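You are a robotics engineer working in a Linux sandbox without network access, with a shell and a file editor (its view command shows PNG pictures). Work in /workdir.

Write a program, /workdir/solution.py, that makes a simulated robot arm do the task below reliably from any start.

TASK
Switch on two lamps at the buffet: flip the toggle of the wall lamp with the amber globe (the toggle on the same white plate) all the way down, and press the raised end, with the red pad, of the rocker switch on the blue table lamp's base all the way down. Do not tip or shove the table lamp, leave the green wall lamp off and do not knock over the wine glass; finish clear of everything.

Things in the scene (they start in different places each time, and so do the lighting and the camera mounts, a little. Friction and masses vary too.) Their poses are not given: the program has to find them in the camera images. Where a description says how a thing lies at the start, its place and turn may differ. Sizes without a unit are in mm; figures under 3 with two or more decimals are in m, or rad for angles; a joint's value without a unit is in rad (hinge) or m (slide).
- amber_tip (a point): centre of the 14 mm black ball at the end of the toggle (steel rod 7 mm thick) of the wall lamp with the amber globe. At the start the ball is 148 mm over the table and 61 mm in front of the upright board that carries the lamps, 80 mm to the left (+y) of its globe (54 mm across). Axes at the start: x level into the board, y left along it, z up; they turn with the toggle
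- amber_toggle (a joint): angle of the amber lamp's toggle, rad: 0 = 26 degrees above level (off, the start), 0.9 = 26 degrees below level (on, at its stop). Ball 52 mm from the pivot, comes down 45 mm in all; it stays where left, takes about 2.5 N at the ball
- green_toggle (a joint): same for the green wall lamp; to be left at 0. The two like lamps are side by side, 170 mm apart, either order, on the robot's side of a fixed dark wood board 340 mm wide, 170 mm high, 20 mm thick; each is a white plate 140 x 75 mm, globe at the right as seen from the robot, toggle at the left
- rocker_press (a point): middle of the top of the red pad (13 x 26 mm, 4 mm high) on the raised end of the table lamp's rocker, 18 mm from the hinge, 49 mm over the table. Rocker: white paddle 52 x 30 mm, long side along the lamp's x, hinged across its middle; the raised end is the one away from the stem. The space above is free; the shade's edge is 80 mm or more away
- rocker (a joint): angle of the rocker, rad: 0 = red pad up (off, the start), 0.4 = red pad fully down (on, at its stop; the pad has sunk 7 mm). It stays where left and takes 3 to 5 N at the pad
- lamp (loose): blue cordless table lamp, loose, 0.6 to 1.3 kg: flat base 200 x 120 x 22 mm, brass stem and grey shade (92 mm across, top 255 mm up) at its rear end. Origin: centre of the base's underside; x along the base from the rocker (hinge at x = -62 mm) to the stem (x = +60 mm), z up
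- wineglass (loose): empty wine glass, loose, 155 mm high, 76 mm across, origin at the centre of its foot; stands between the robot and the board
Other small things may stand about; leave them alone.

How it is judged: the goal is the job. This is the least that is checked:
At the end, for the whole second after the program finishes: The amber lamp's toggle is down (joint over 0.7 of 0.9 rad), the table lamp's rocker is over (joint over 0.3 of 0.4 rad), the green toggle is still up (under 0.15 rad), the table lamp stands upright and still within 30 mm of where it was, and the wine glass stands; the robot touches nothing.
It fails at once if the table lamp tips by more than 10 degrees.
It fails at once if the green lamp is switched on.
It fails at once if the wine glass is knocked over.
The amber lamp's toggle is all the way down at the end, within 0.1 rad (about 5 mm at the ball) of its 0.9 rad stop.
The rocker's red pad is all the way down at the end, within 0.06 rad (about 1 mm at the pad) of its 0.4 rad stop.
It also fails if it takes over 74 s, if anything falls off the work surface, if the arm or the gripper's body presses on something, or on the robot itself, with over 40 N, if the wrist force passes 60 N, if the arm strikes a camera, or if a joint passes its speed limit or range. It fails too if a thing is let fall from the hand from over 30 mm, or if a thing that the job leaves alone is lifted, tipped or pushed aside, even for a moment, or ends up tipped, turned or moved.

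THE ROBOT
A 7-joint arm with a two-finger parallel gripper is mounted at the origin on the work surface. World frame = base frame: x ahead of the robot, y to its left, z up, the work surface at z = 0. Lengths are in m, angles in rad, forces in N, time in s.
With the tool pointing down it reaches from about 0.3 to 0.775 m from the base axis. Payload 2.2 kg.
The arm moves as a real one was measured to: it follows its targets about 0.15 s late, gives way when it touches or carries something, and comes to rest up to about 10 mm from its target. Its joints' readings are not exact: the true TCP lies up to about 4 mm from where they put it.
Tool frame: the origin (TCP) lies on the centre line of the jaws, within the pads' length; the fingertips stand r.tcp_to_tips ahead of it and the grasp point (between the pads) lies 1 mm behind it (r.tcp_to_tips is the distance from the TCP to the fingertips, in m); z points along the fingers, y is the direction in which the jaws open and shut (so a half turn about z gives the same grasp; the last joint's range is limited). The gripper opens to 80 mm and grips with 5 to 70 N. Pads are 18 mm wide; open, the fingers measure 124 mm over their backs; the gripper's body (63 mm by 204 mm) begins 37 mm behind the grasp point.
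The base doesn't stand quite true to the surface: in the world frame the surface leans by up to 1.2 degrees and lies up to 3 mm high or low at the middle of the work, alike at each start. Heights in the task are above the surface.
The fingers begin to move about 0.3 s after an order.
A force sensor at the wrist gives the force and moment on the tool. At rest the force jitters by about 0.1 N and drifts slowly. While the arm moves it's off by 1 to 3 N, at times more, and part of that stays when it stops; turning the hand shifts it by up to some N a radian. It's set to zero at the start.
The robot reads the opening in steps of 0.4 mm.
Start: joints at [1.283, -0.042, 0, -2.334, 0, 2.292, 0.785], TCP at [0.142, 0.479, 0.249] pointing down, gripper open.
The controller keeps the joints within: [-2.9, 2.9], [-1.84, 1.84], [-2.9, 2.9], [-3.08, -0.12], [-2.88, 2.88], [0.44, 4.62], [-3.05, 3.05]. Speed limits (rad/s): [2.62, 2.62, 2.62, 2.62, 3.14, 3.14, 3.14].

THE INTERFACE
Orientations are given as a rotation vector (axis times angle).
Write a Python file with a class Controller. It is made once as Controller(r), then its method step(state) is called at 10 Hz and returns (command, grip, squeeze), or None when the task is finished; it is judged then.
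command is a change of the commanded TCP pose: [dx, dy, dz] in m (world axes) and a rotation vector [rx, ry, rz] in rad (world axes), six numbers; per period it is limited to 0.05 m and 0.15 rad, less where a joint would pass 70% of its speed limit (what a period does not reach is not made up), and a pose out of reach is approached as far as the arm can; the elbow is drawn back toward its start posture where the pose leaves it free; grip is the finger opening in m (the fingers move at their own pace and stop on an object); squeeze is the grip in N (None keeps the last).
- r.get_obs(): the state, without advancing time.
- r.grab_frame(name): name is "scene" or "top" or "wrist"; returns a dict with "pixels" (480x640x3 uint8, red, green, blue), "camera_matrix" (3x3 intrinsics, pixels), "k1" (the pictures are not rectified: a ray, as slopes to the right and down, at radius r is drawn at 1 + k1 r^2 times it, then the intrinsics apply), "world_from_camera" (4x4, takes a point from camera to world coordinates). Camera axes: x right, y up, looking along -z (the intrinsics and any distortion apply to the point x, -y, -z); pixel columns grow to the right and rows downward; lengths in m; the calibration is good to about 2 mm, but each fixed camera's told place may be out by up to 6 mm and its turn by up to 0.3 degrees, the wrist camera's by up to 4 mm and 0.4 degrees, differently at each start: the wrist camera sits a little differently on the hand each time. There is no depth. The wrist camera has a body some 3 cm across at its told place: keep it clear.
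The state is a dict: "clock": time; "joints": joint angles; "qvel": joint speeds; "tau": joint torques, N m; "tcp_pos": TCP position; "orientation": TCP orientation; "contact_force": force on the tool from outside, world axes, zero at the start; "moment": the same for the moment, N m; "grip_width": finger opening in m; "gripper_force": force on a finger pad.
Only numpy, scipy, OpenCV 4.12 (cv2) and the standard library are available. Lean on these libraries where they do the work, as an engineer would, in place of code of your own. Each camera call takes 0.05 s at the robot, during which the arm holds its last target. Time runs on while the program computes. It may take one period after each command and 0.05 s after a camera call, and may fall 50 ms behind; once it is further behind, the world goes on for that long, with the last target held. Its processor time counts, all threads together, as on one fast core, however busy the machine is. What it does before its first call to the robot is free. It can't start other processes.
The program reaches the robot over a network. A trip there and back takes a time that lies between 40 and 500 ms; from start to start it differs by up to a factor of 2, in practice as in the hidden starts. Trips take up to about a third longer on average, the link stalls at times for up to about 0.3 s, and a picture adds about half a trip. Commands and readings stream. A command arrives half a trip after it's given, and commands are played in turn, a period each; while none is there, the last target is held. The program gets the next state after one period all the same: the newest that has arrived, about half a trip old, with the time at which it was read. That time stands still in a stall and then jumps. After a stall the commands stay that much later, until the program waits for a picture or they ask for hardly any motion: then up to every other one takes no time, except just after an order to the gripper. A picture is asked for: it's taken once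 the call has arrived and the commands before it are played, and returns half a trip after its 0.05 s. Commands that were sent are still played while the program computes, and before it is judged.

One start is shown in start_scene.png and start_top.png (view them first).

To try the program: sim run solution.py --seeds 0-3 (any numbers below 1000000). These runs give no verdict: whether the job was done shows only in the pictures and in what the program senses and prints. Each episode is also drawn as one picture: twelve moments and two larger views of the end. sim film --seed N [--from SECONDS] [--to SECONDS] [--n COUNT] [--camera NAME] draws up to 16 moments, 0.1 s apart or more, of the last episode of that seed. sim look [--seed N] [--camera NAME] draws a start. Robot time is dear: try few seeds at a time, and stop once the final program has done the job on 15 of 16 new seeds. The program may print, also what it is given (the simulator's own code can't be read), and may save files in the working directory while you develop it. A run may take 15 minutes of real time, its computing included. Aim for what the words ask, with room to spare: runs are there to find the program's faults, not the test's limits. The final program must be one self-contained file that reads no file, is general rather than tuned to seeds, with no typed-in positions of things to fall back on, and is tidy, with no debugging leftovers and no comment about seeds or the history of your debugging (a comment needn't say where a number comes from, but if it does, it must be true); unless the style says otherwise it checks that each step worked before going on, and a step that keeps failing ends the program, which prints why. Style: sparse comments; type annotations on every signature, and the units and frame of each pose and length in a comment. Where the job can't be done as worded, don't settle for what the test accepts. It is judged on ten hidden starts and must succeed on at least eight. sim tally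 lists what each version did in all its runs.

View /workdir/start_scene.png

View /workdir/start_top.png

```bash
cd /workdir; ls -la; sim --help; sim run --help; sim look --help; sim film --help; nproc; python3 -V
```

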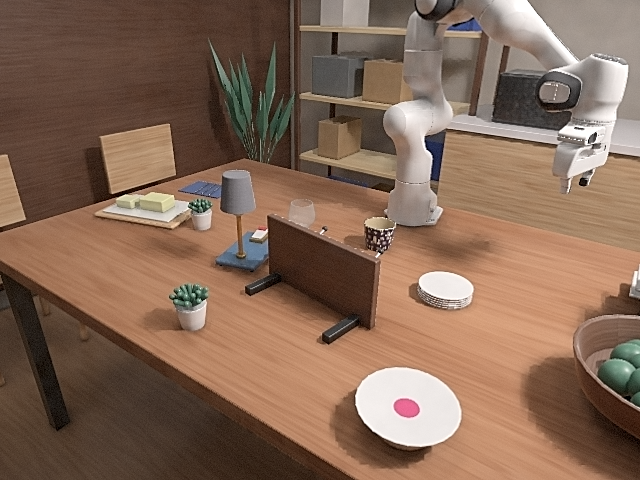

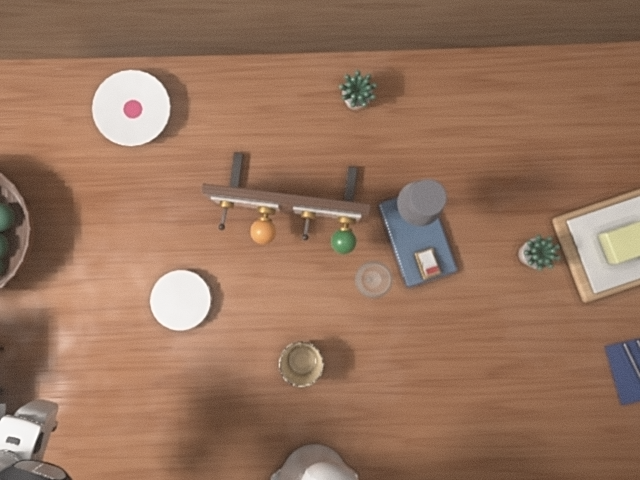

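```text
total 896
drwxr-xr-x  3 agent agent   4096 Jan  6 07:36 .
drwxr-xr-x 23 root  root    4096 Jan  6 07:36 ..
drwxr-xr-x  2 agent agent   4096 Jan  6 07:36 pics
-rw-r--r--  1 agent agent 471943 Jan  1  1970 start_scene.png
-rw-r--r--  1 agent agent 428164 Jan  1  1970 start_top.png
usage: sim [-h] {run,look,film,tally} ...

positional arguments:
  {run,look,film,tally}

options:
  -h, --help            show this help message and exit
usage: sim run [-h] [--seeds SEEDS] [--film] program

positional arguments:
  program

options:
  -h, --help     show this help message and exit
  --seeds SEEDS
  --film
usage: sim look [-h] [--seed SEED] [--camera CAMERA]

options:
  -h, --help       show this help message and exit
  --seed SEED
  --camera CAMERA
usage: sim film [-h] [--seed SEED] [--from START] [--to STOP] [--n N]
                [--camera CAMERA]

options:
  -h, --help       show this help message and exit
  --seed SEED
  --from START
  --to STOP
  --n N
  --camera CAMERA
4
Python 3.13.15
```

```bash
cd /workdir; ls pics; for s in 1 2 3 4 5 6 7 8; do sim look --seed $s --camera top; done; sim look --seed 1 --camera wrist; sim look --seed 1; ls pics; sim tally
```

```text
picture: /workdir/pics/look_1.png
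picture: /workdir/pics/look_2.png
picture: /workdir/pics/look_3.png
picture: /workdir/pics/look_4.png
picture: /workdir/pics/look_5.png
picture: /workdir/pics/look_6.png
picture: /workdir/pics/look_7.png
picture: /workdir/pics/look_8.png
picture: /workdir/pics/look_9.png
picture: /workdir/pics/look_10.png
look_1.png
look_10.png
look_2.png
look_3.png
look_4.png
look_5.png
look_6.png
look_7.png
look_8.png
look_9.png
no runs yet
```

```bash
cd /workdir; python3 -c "
import cv2,numpy as np
im=[cv2.imread(f'pics/look_{i}.png') for i in range(1,11)]
print([i.shape for i in im])
cv2.imwrite('a.png',np.vstack([np.hstack(im[0:2]),np.hstack(im[2:4])]))
cv2.imwrite('b.png',np.vstack([np.hstack(im[4:6]),np.hstack(im[6:8])]))
cv2.imwrite('c.png',np.hstack(im[8:10]))
"
```

View /workdir/a.png

View /workdir/b.png

View /workdir/c.png

```text
[(480, 640, 3), (480, 640, 3), (480, 640, 3), (480, 640, 3), (480, 640, 3), (480, 640, 3), (480, 640, 3), (480, 640, 3), (480, 640, 3), (480, 640, 3)]
```

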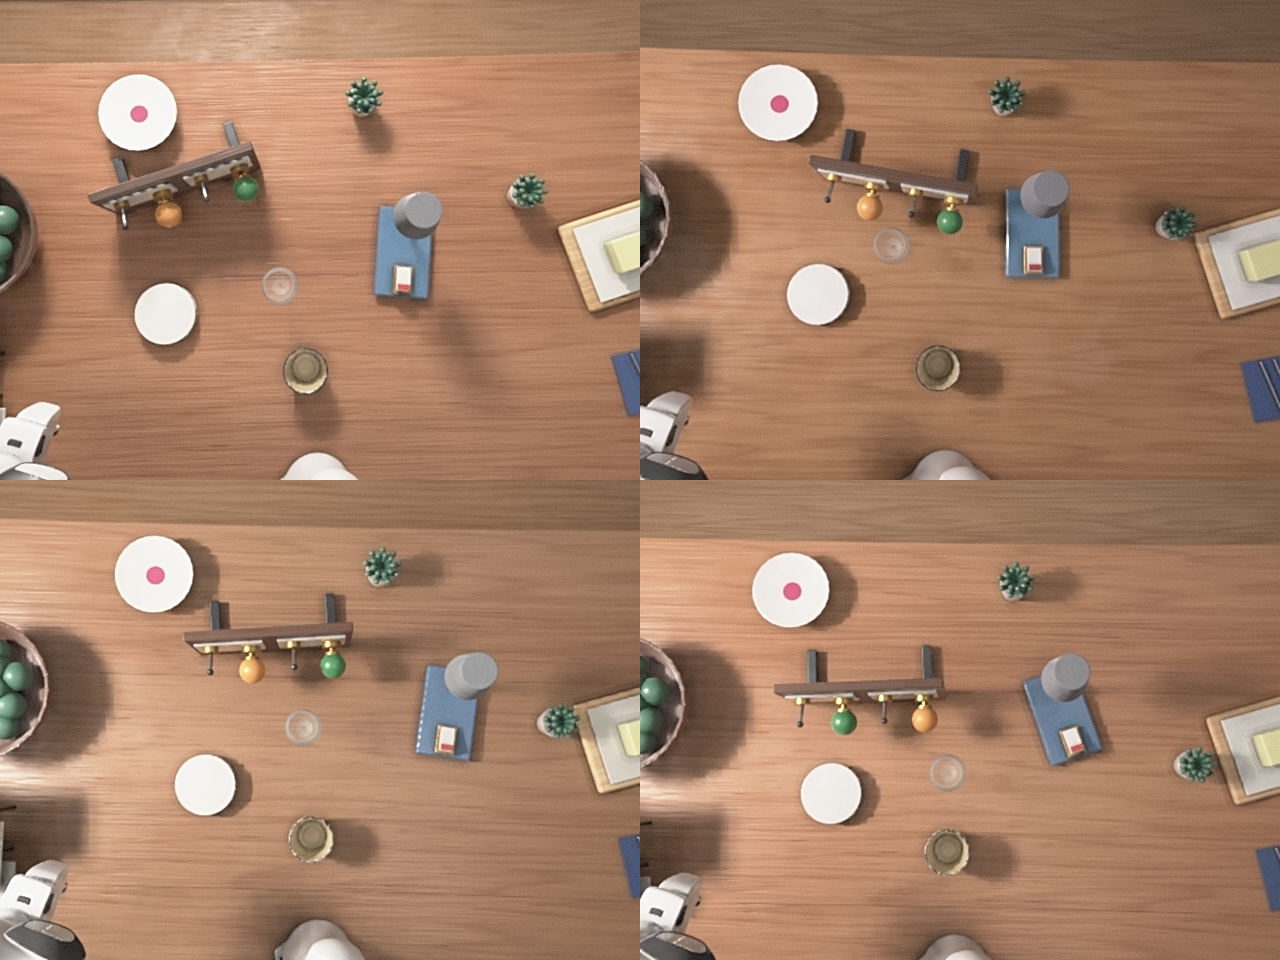

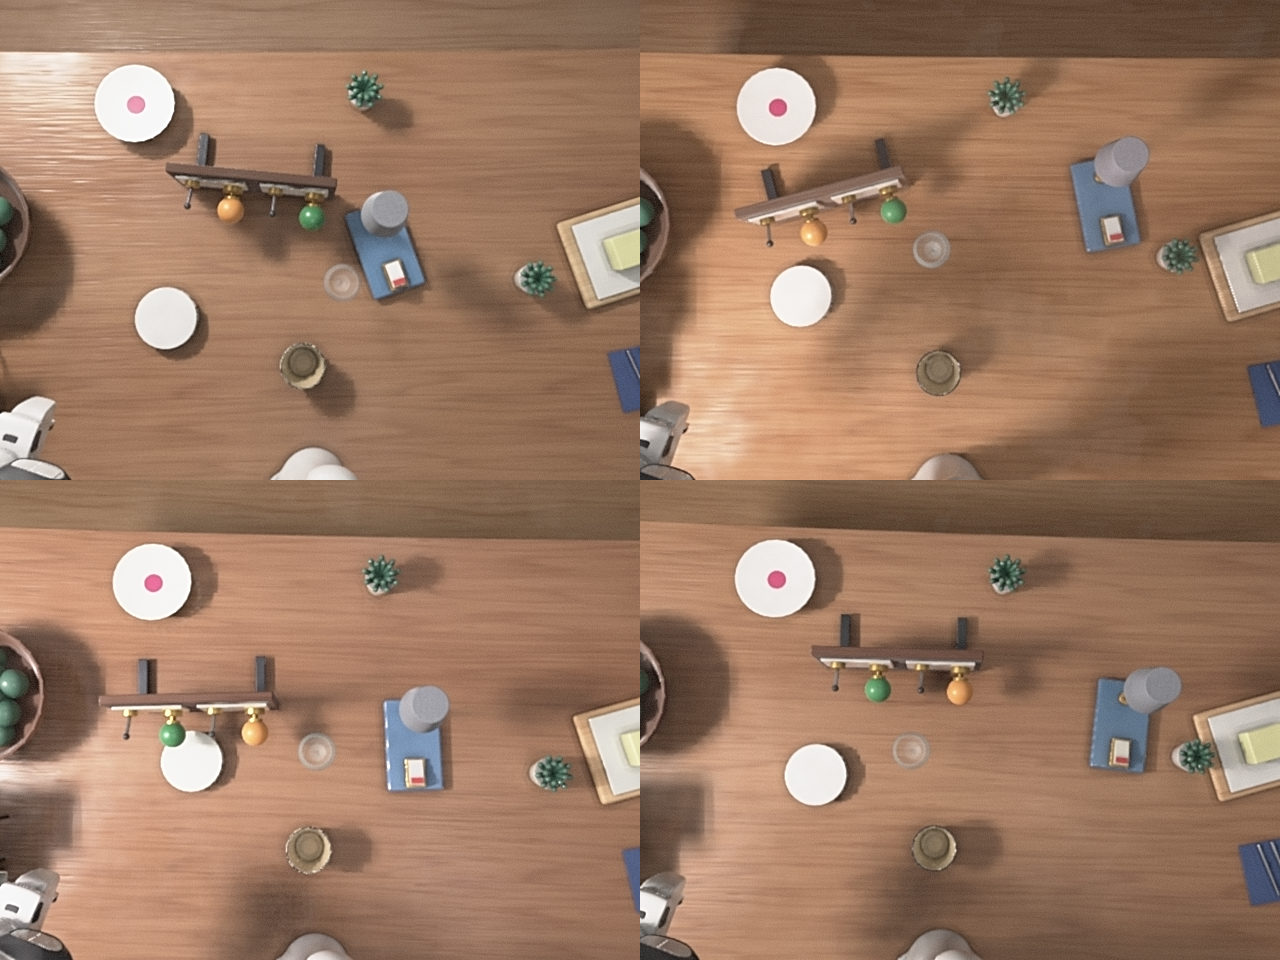

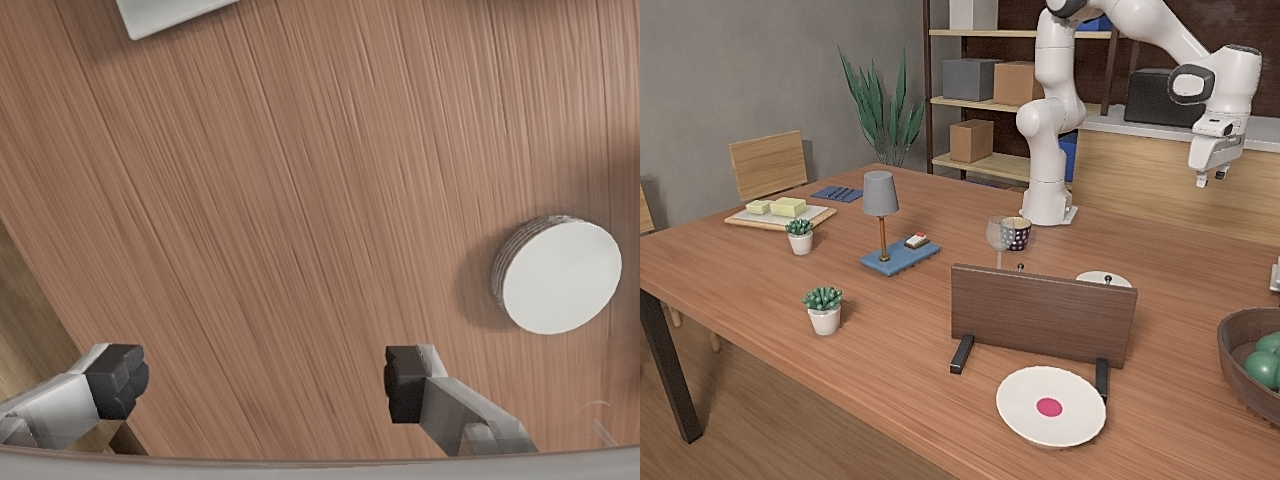

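```bash
cd /workdir; mkdir -p dev data; cat > dev/probe0.py <<'E'
import numpy as np, pickle, time
from scipy.spatial.transform import Rotation as R
np.set_printoptions(precision=4,suppress=True)
class Controller:
    def __init__(s,r):
        s.r=r; s.n=0
        print([a for a in dir(r) if not a.startswith('_')], r.tcp_to_tips)
    def step(s,st):
        print(st)
        d={}
        for c in ('top','scene','wrist'):
            f=s.r.grab_frame(c); d[c]=f
            print(c,{k:v for k,v in f.items() if k!='pixels'}, s.r.get_obs()['clock'])
        T=np.eye(4);T[:3,:3]=R.from_rotvec(st['orientation']).as_matrix();T[:3,3]=st['tcp_pos']
        print(T, np.linalg.inv(T)@d['wrist']['world_from_camera'])
        pickle.dump(d,open('/workdir/data/p0.pkl','wb'))
        return None
E
sim run dev/probe0.py --seeds 0
```

```text
seed 0: ran (2.14 s)
  peaks (forces smoothed over 0.04 s; joint_speed as a share of its limit): {'wrist_N': 0.03, 'joint_speed': 0.0}
  printed:
    ['Unreachable', 'get_obs', 'grab_frame', 'tcp_to_tips'] 0.008
    {'clock': 0.0, 'joints': array([ 1.2829, -0.0427,  0.0001, -2.3374, -0.    ,  2.2922,  0.7854]), 'qvel': array([-0.0033, -0.0019, -0.0028,  0.0004,  0.0015,  0.005 ,  0.0005]), 'tau': array([  0.0956, -26.6141,   0.0664,  21.5447,   0.4786,   2.4946,
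             0.04  ]), 'tcp_pos': array([0.1416, 0.4782, 0.2483]), 'orientation': array([ 2.5159,  1.879 , -0.0031]), 'contact_force': array([0., 0., 0.]), 'moment': array([-0.0016, -0.001 , -0.0024]), 'gripper_force': 0.0, 'grip_width': 0.080514}
    top {'camera_matrix': array([[605.5232,   0.    , 317.6082],
           [  0.    , 605.5232, 234.8662],
           [  0.    ,   0.    ,   1.    ]]), 'k1': 0.04554979604263731, 'world_from_camera': array([[-0.0073,  0.9958, -0.0912,  0.4208],
           [-0.9998, -0.0056,  0.0197,  0.0084],
           [ 0.0192,  0.0913,  0.9956,  1.3351],
           [ 0.    ,  0.    ,  0.    ,  1.    ]])} 0.2083
    scene {'camera_matrix': array([[459.5988,   0.    , 319.6042],
           [  0.    , 459.5988, 246.6469],
           [  0.    ,   0.    ,   1.    ]]), 'k1': 0.007992451570885791, 'world_from_camera': array([[-0.5789, -0.3637,  0.7298,  1.3551],
           [ 0.8154, -0.2524,  0.521 ,  0.5964],
           [-0.0052,  0.8967,  0.4427,  0.6064],
           [ 0.    ,  0.    ,  0.    ,  1.    ]])} 0.475
    wrist {'camera_matrix': array([[337.8864,   0.    , 323.6559],
           [  0.    , 337.8864, 242.3064],
           [  0.    ,   0.    ,   1.    ]]), 'k1': -0.06403256608587099, 'world_from_camera': array([[ 0.9591,  0.2664,  0.0961,  0.1792],
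           [-0.2832,  0.9006,  0.3296,  0.5447],
           [ 0.0013, -0.3433,  0.9392,  0.3318],
           [ 0.    ,  0.    ,  0.    ,  1.    ]])} 0.7667
    [[ 0.2839  0.9589 -0.0007  0.1416]
     [ 0.9589 -0.2839 -0.0024  0.4782]
     [-0.0025  0.     -1.      0.2483]
     [ 0.      0.      0.      1.    ]] [[ 0.0007  0.9401  0.341   0.0742]
     [ 1.     -0.0002 -0.0014  0.0172]
     [-0.0013  0.341  -0.9401 -0.0837]
     [ 0.      0.      0.      1.    ]]
1 run
```

```bash
cd /workdir; cp pics/look_[1-8].png data/; for s in $(seq 9 40); do p=$(sim look --seed $s --camera top | cut -d' ' -f2); cp $p data/look_$s.png; done; python3 -c "
import cv2,numpy as np
im=[cv2.imread(f'data/look_{i}.png')[90:400,60:580] for i in range(9,41)]
for k in range(2):
  cv2.imwrite('ab'[k]+'.png',np.vstack([np.hstack(im[16*k+4*j:16*k+4*j+4]) for j in range(4)]))
i=cv2.imread('start_top.png')[140:320,190:470]
cv2.imwrite('c.png',cv2.resize(i,None,fx=5,fy=5,interpolation=cv2.INTER_CUBIC))
"
```

View /workdir/a.png

View /workdir/b.png

View /workdir/c.png

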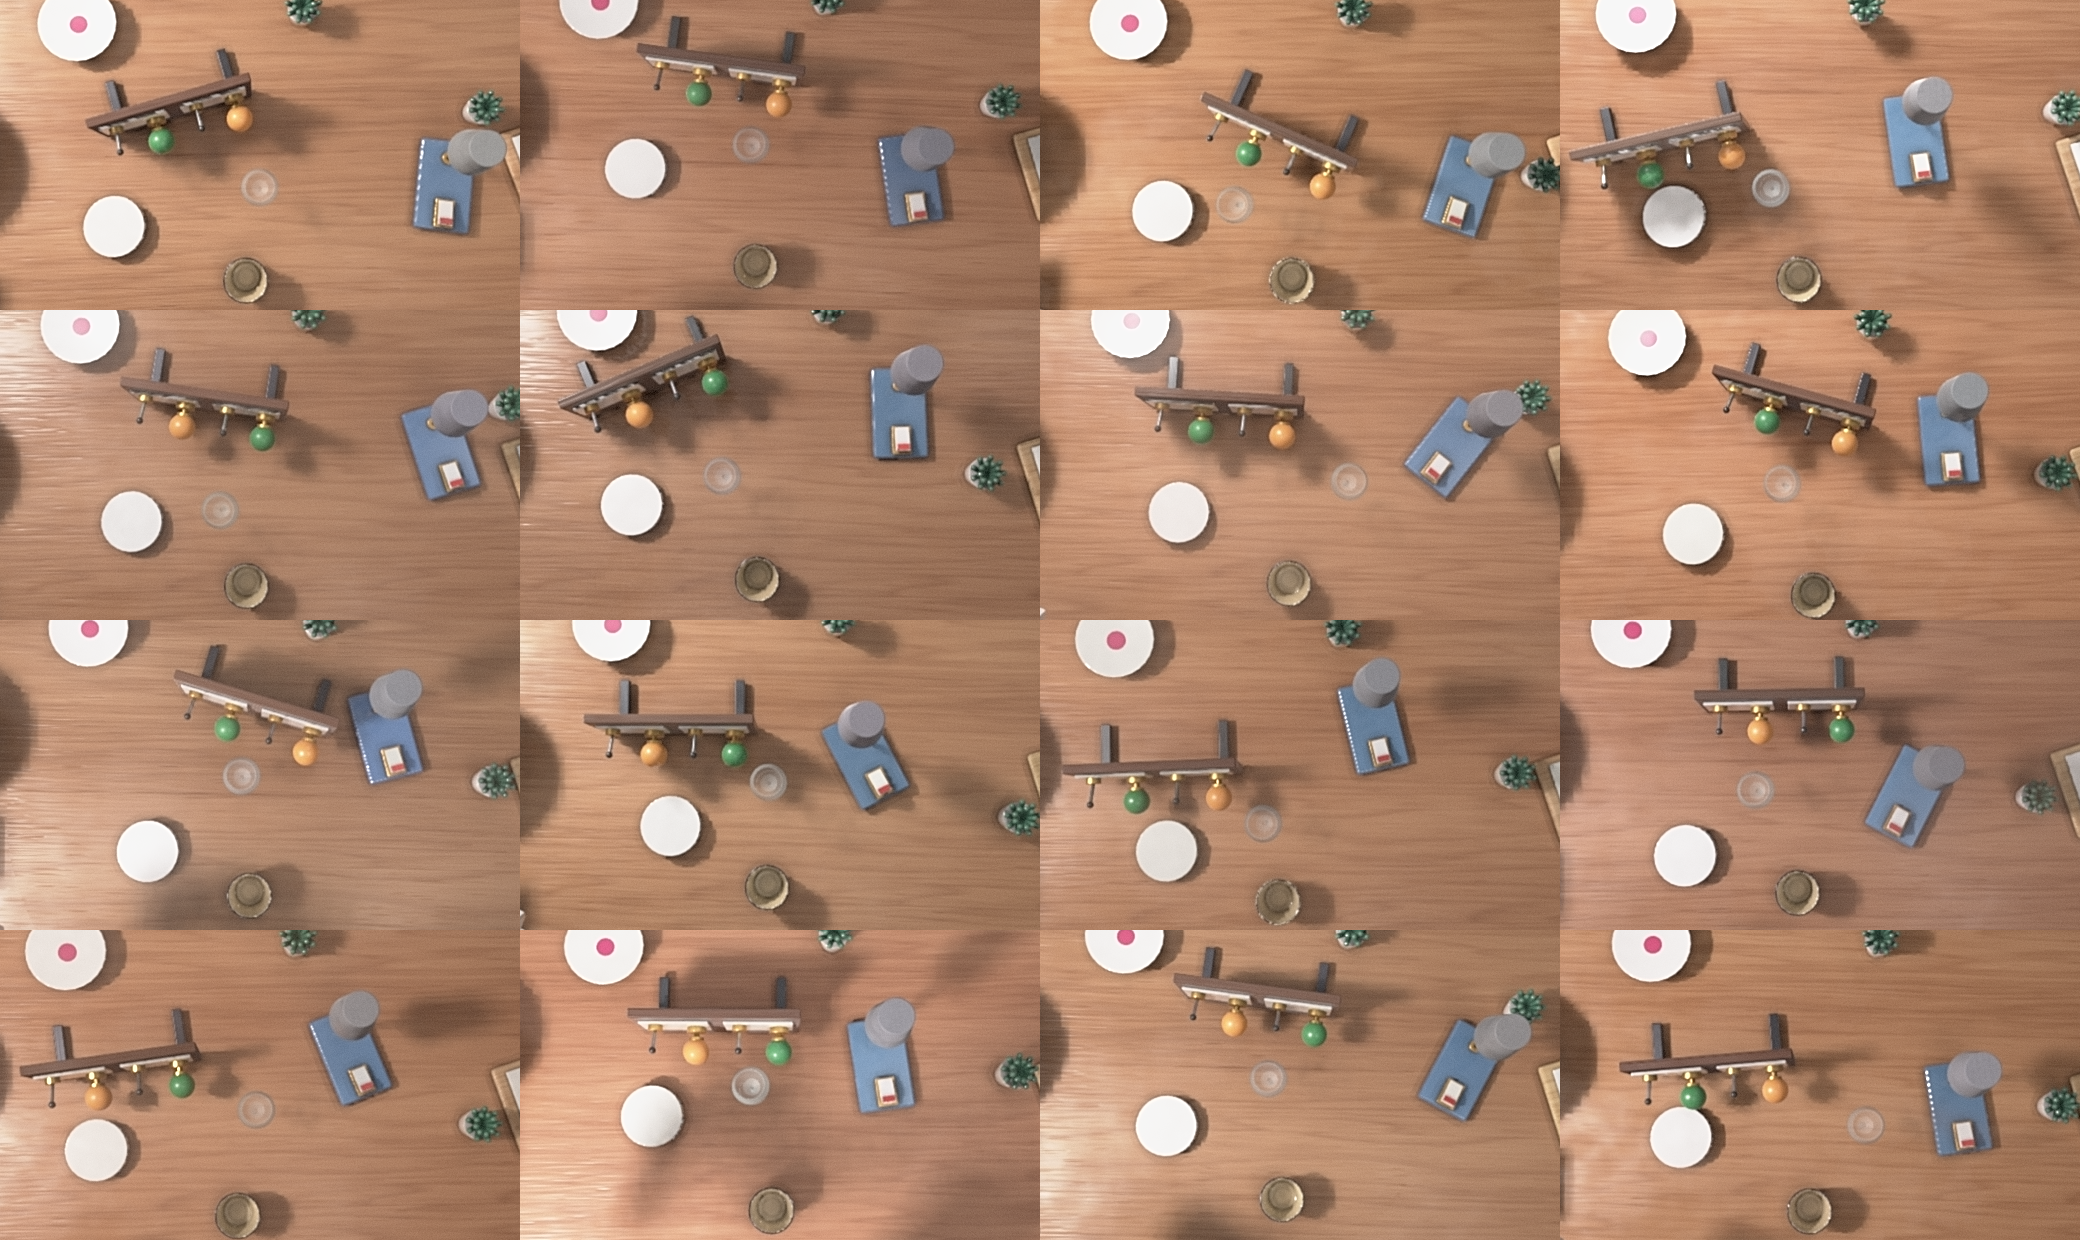

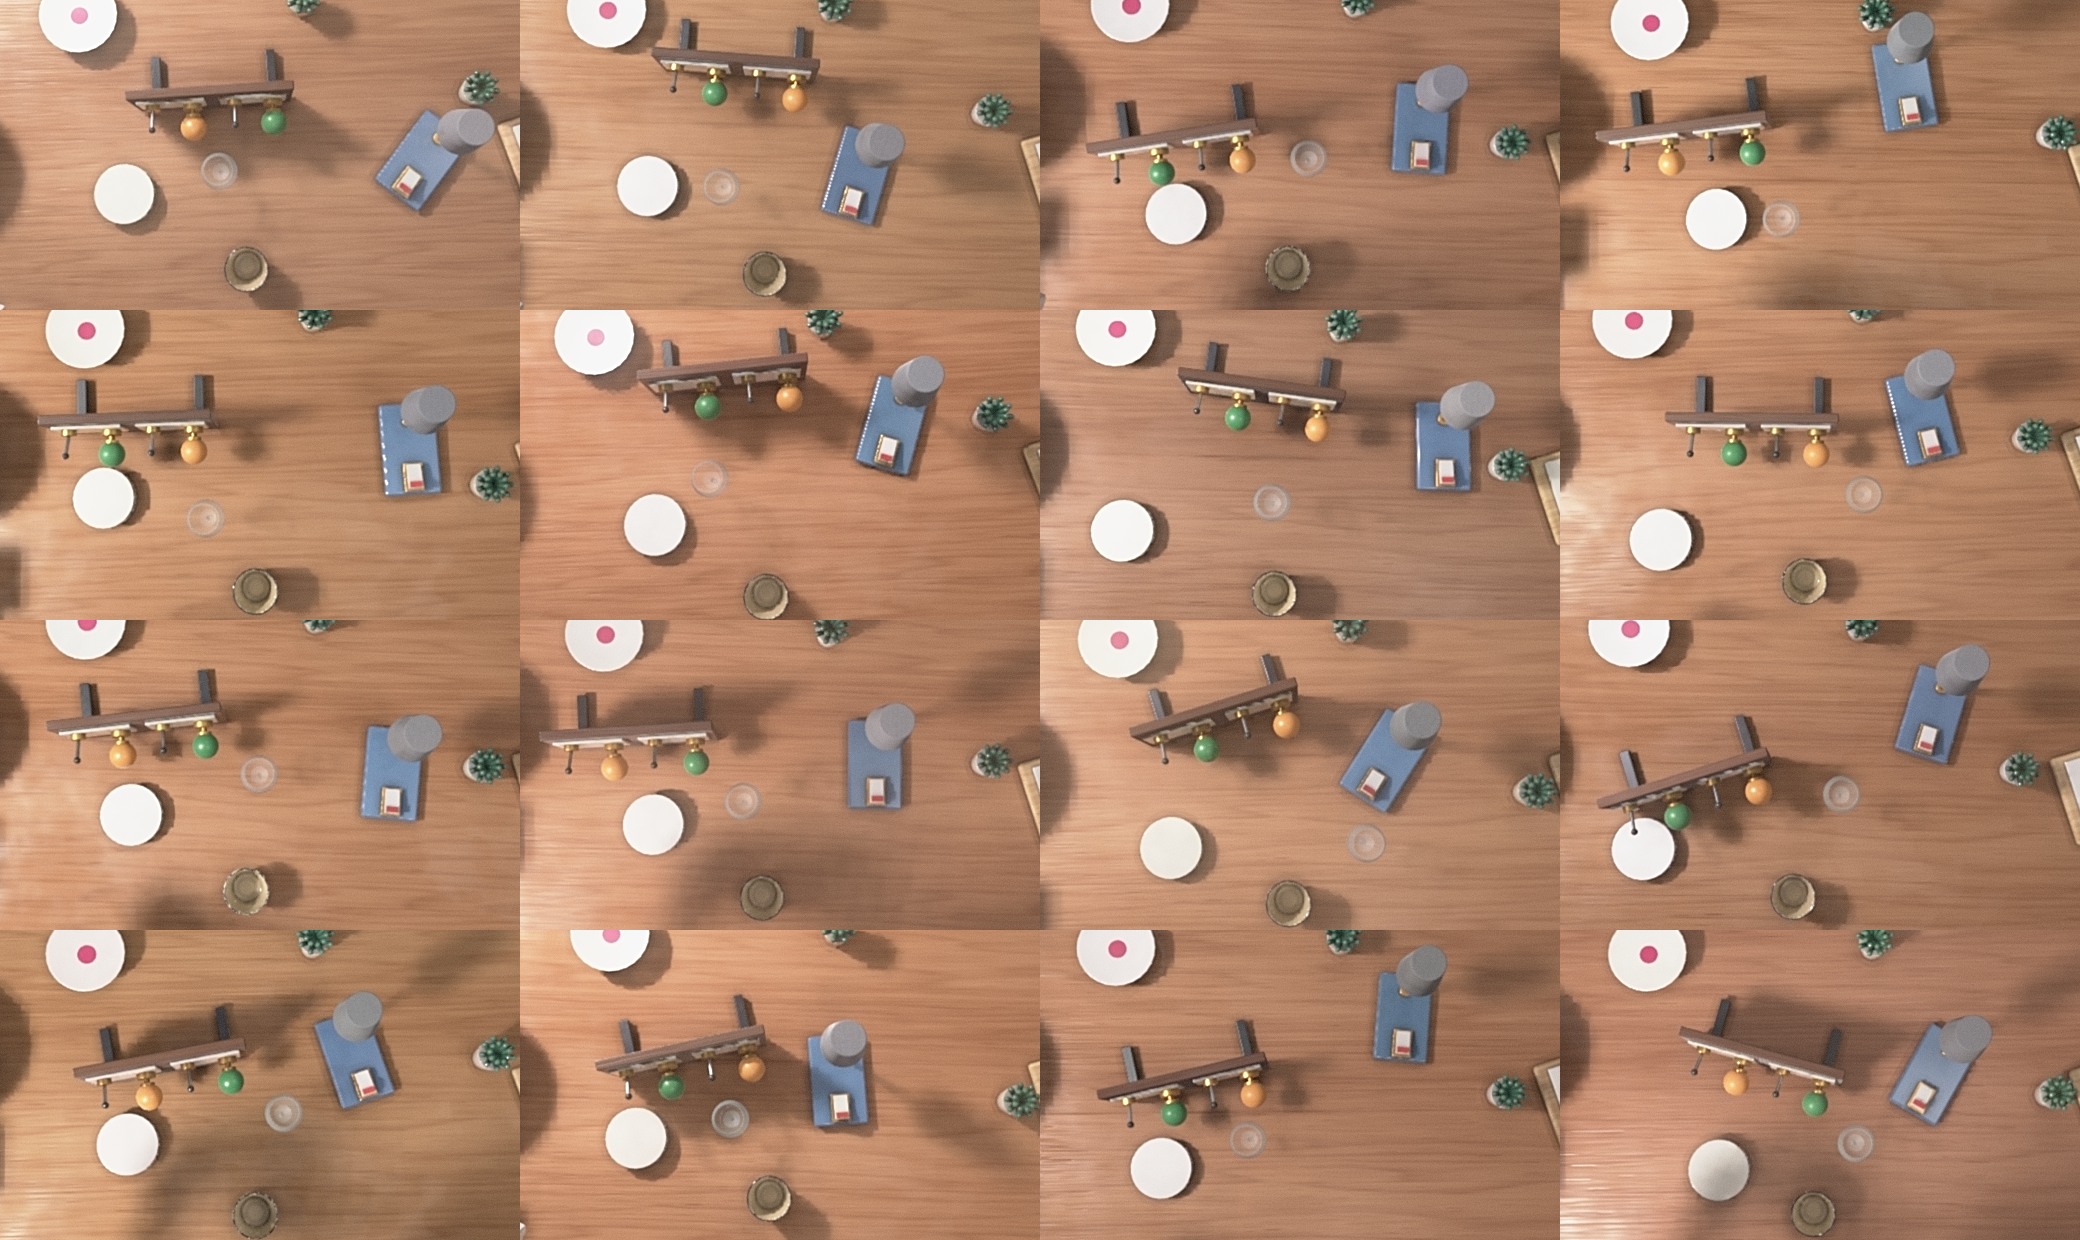

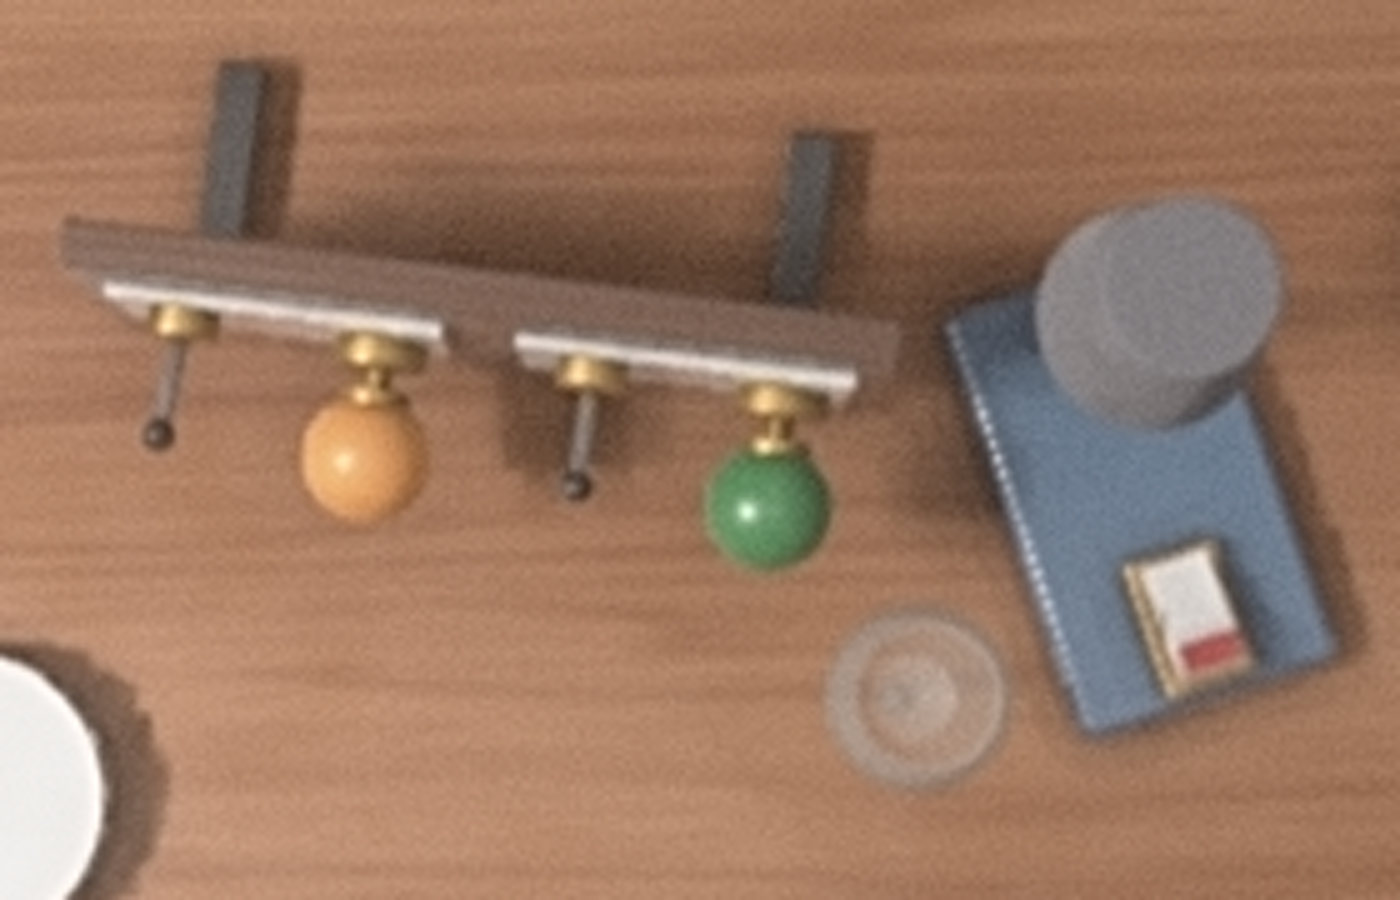

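```bash
cd /workdir; cp start_top.png data/look_0.png; python3 -c "
import cv2,numpy as np
rows=[]
for i in (0,12,22,30,25):
  im=cv2.imread(f'data/look_{i}.png')[110:400,60:580]
  im=cv2.GaussianBlur(im,(0,0),1)
  h=cv2.cvtColor(im,cv2.COLOR_BGR2HSV); l=cv2.cvtColor(im,cv2.COLOR_BGR2LAB).astype(int)
  rows.append(np.hstack([h[...,1],np.clip((l[...,1]-128)*3+128,0,255),np.clip((l[...,2]-128)*3+64,0,255)]))
cv2.imwrite('a.png',np.vstack(rows).astype(np.uint8))
"
```

View /workdir/a.png

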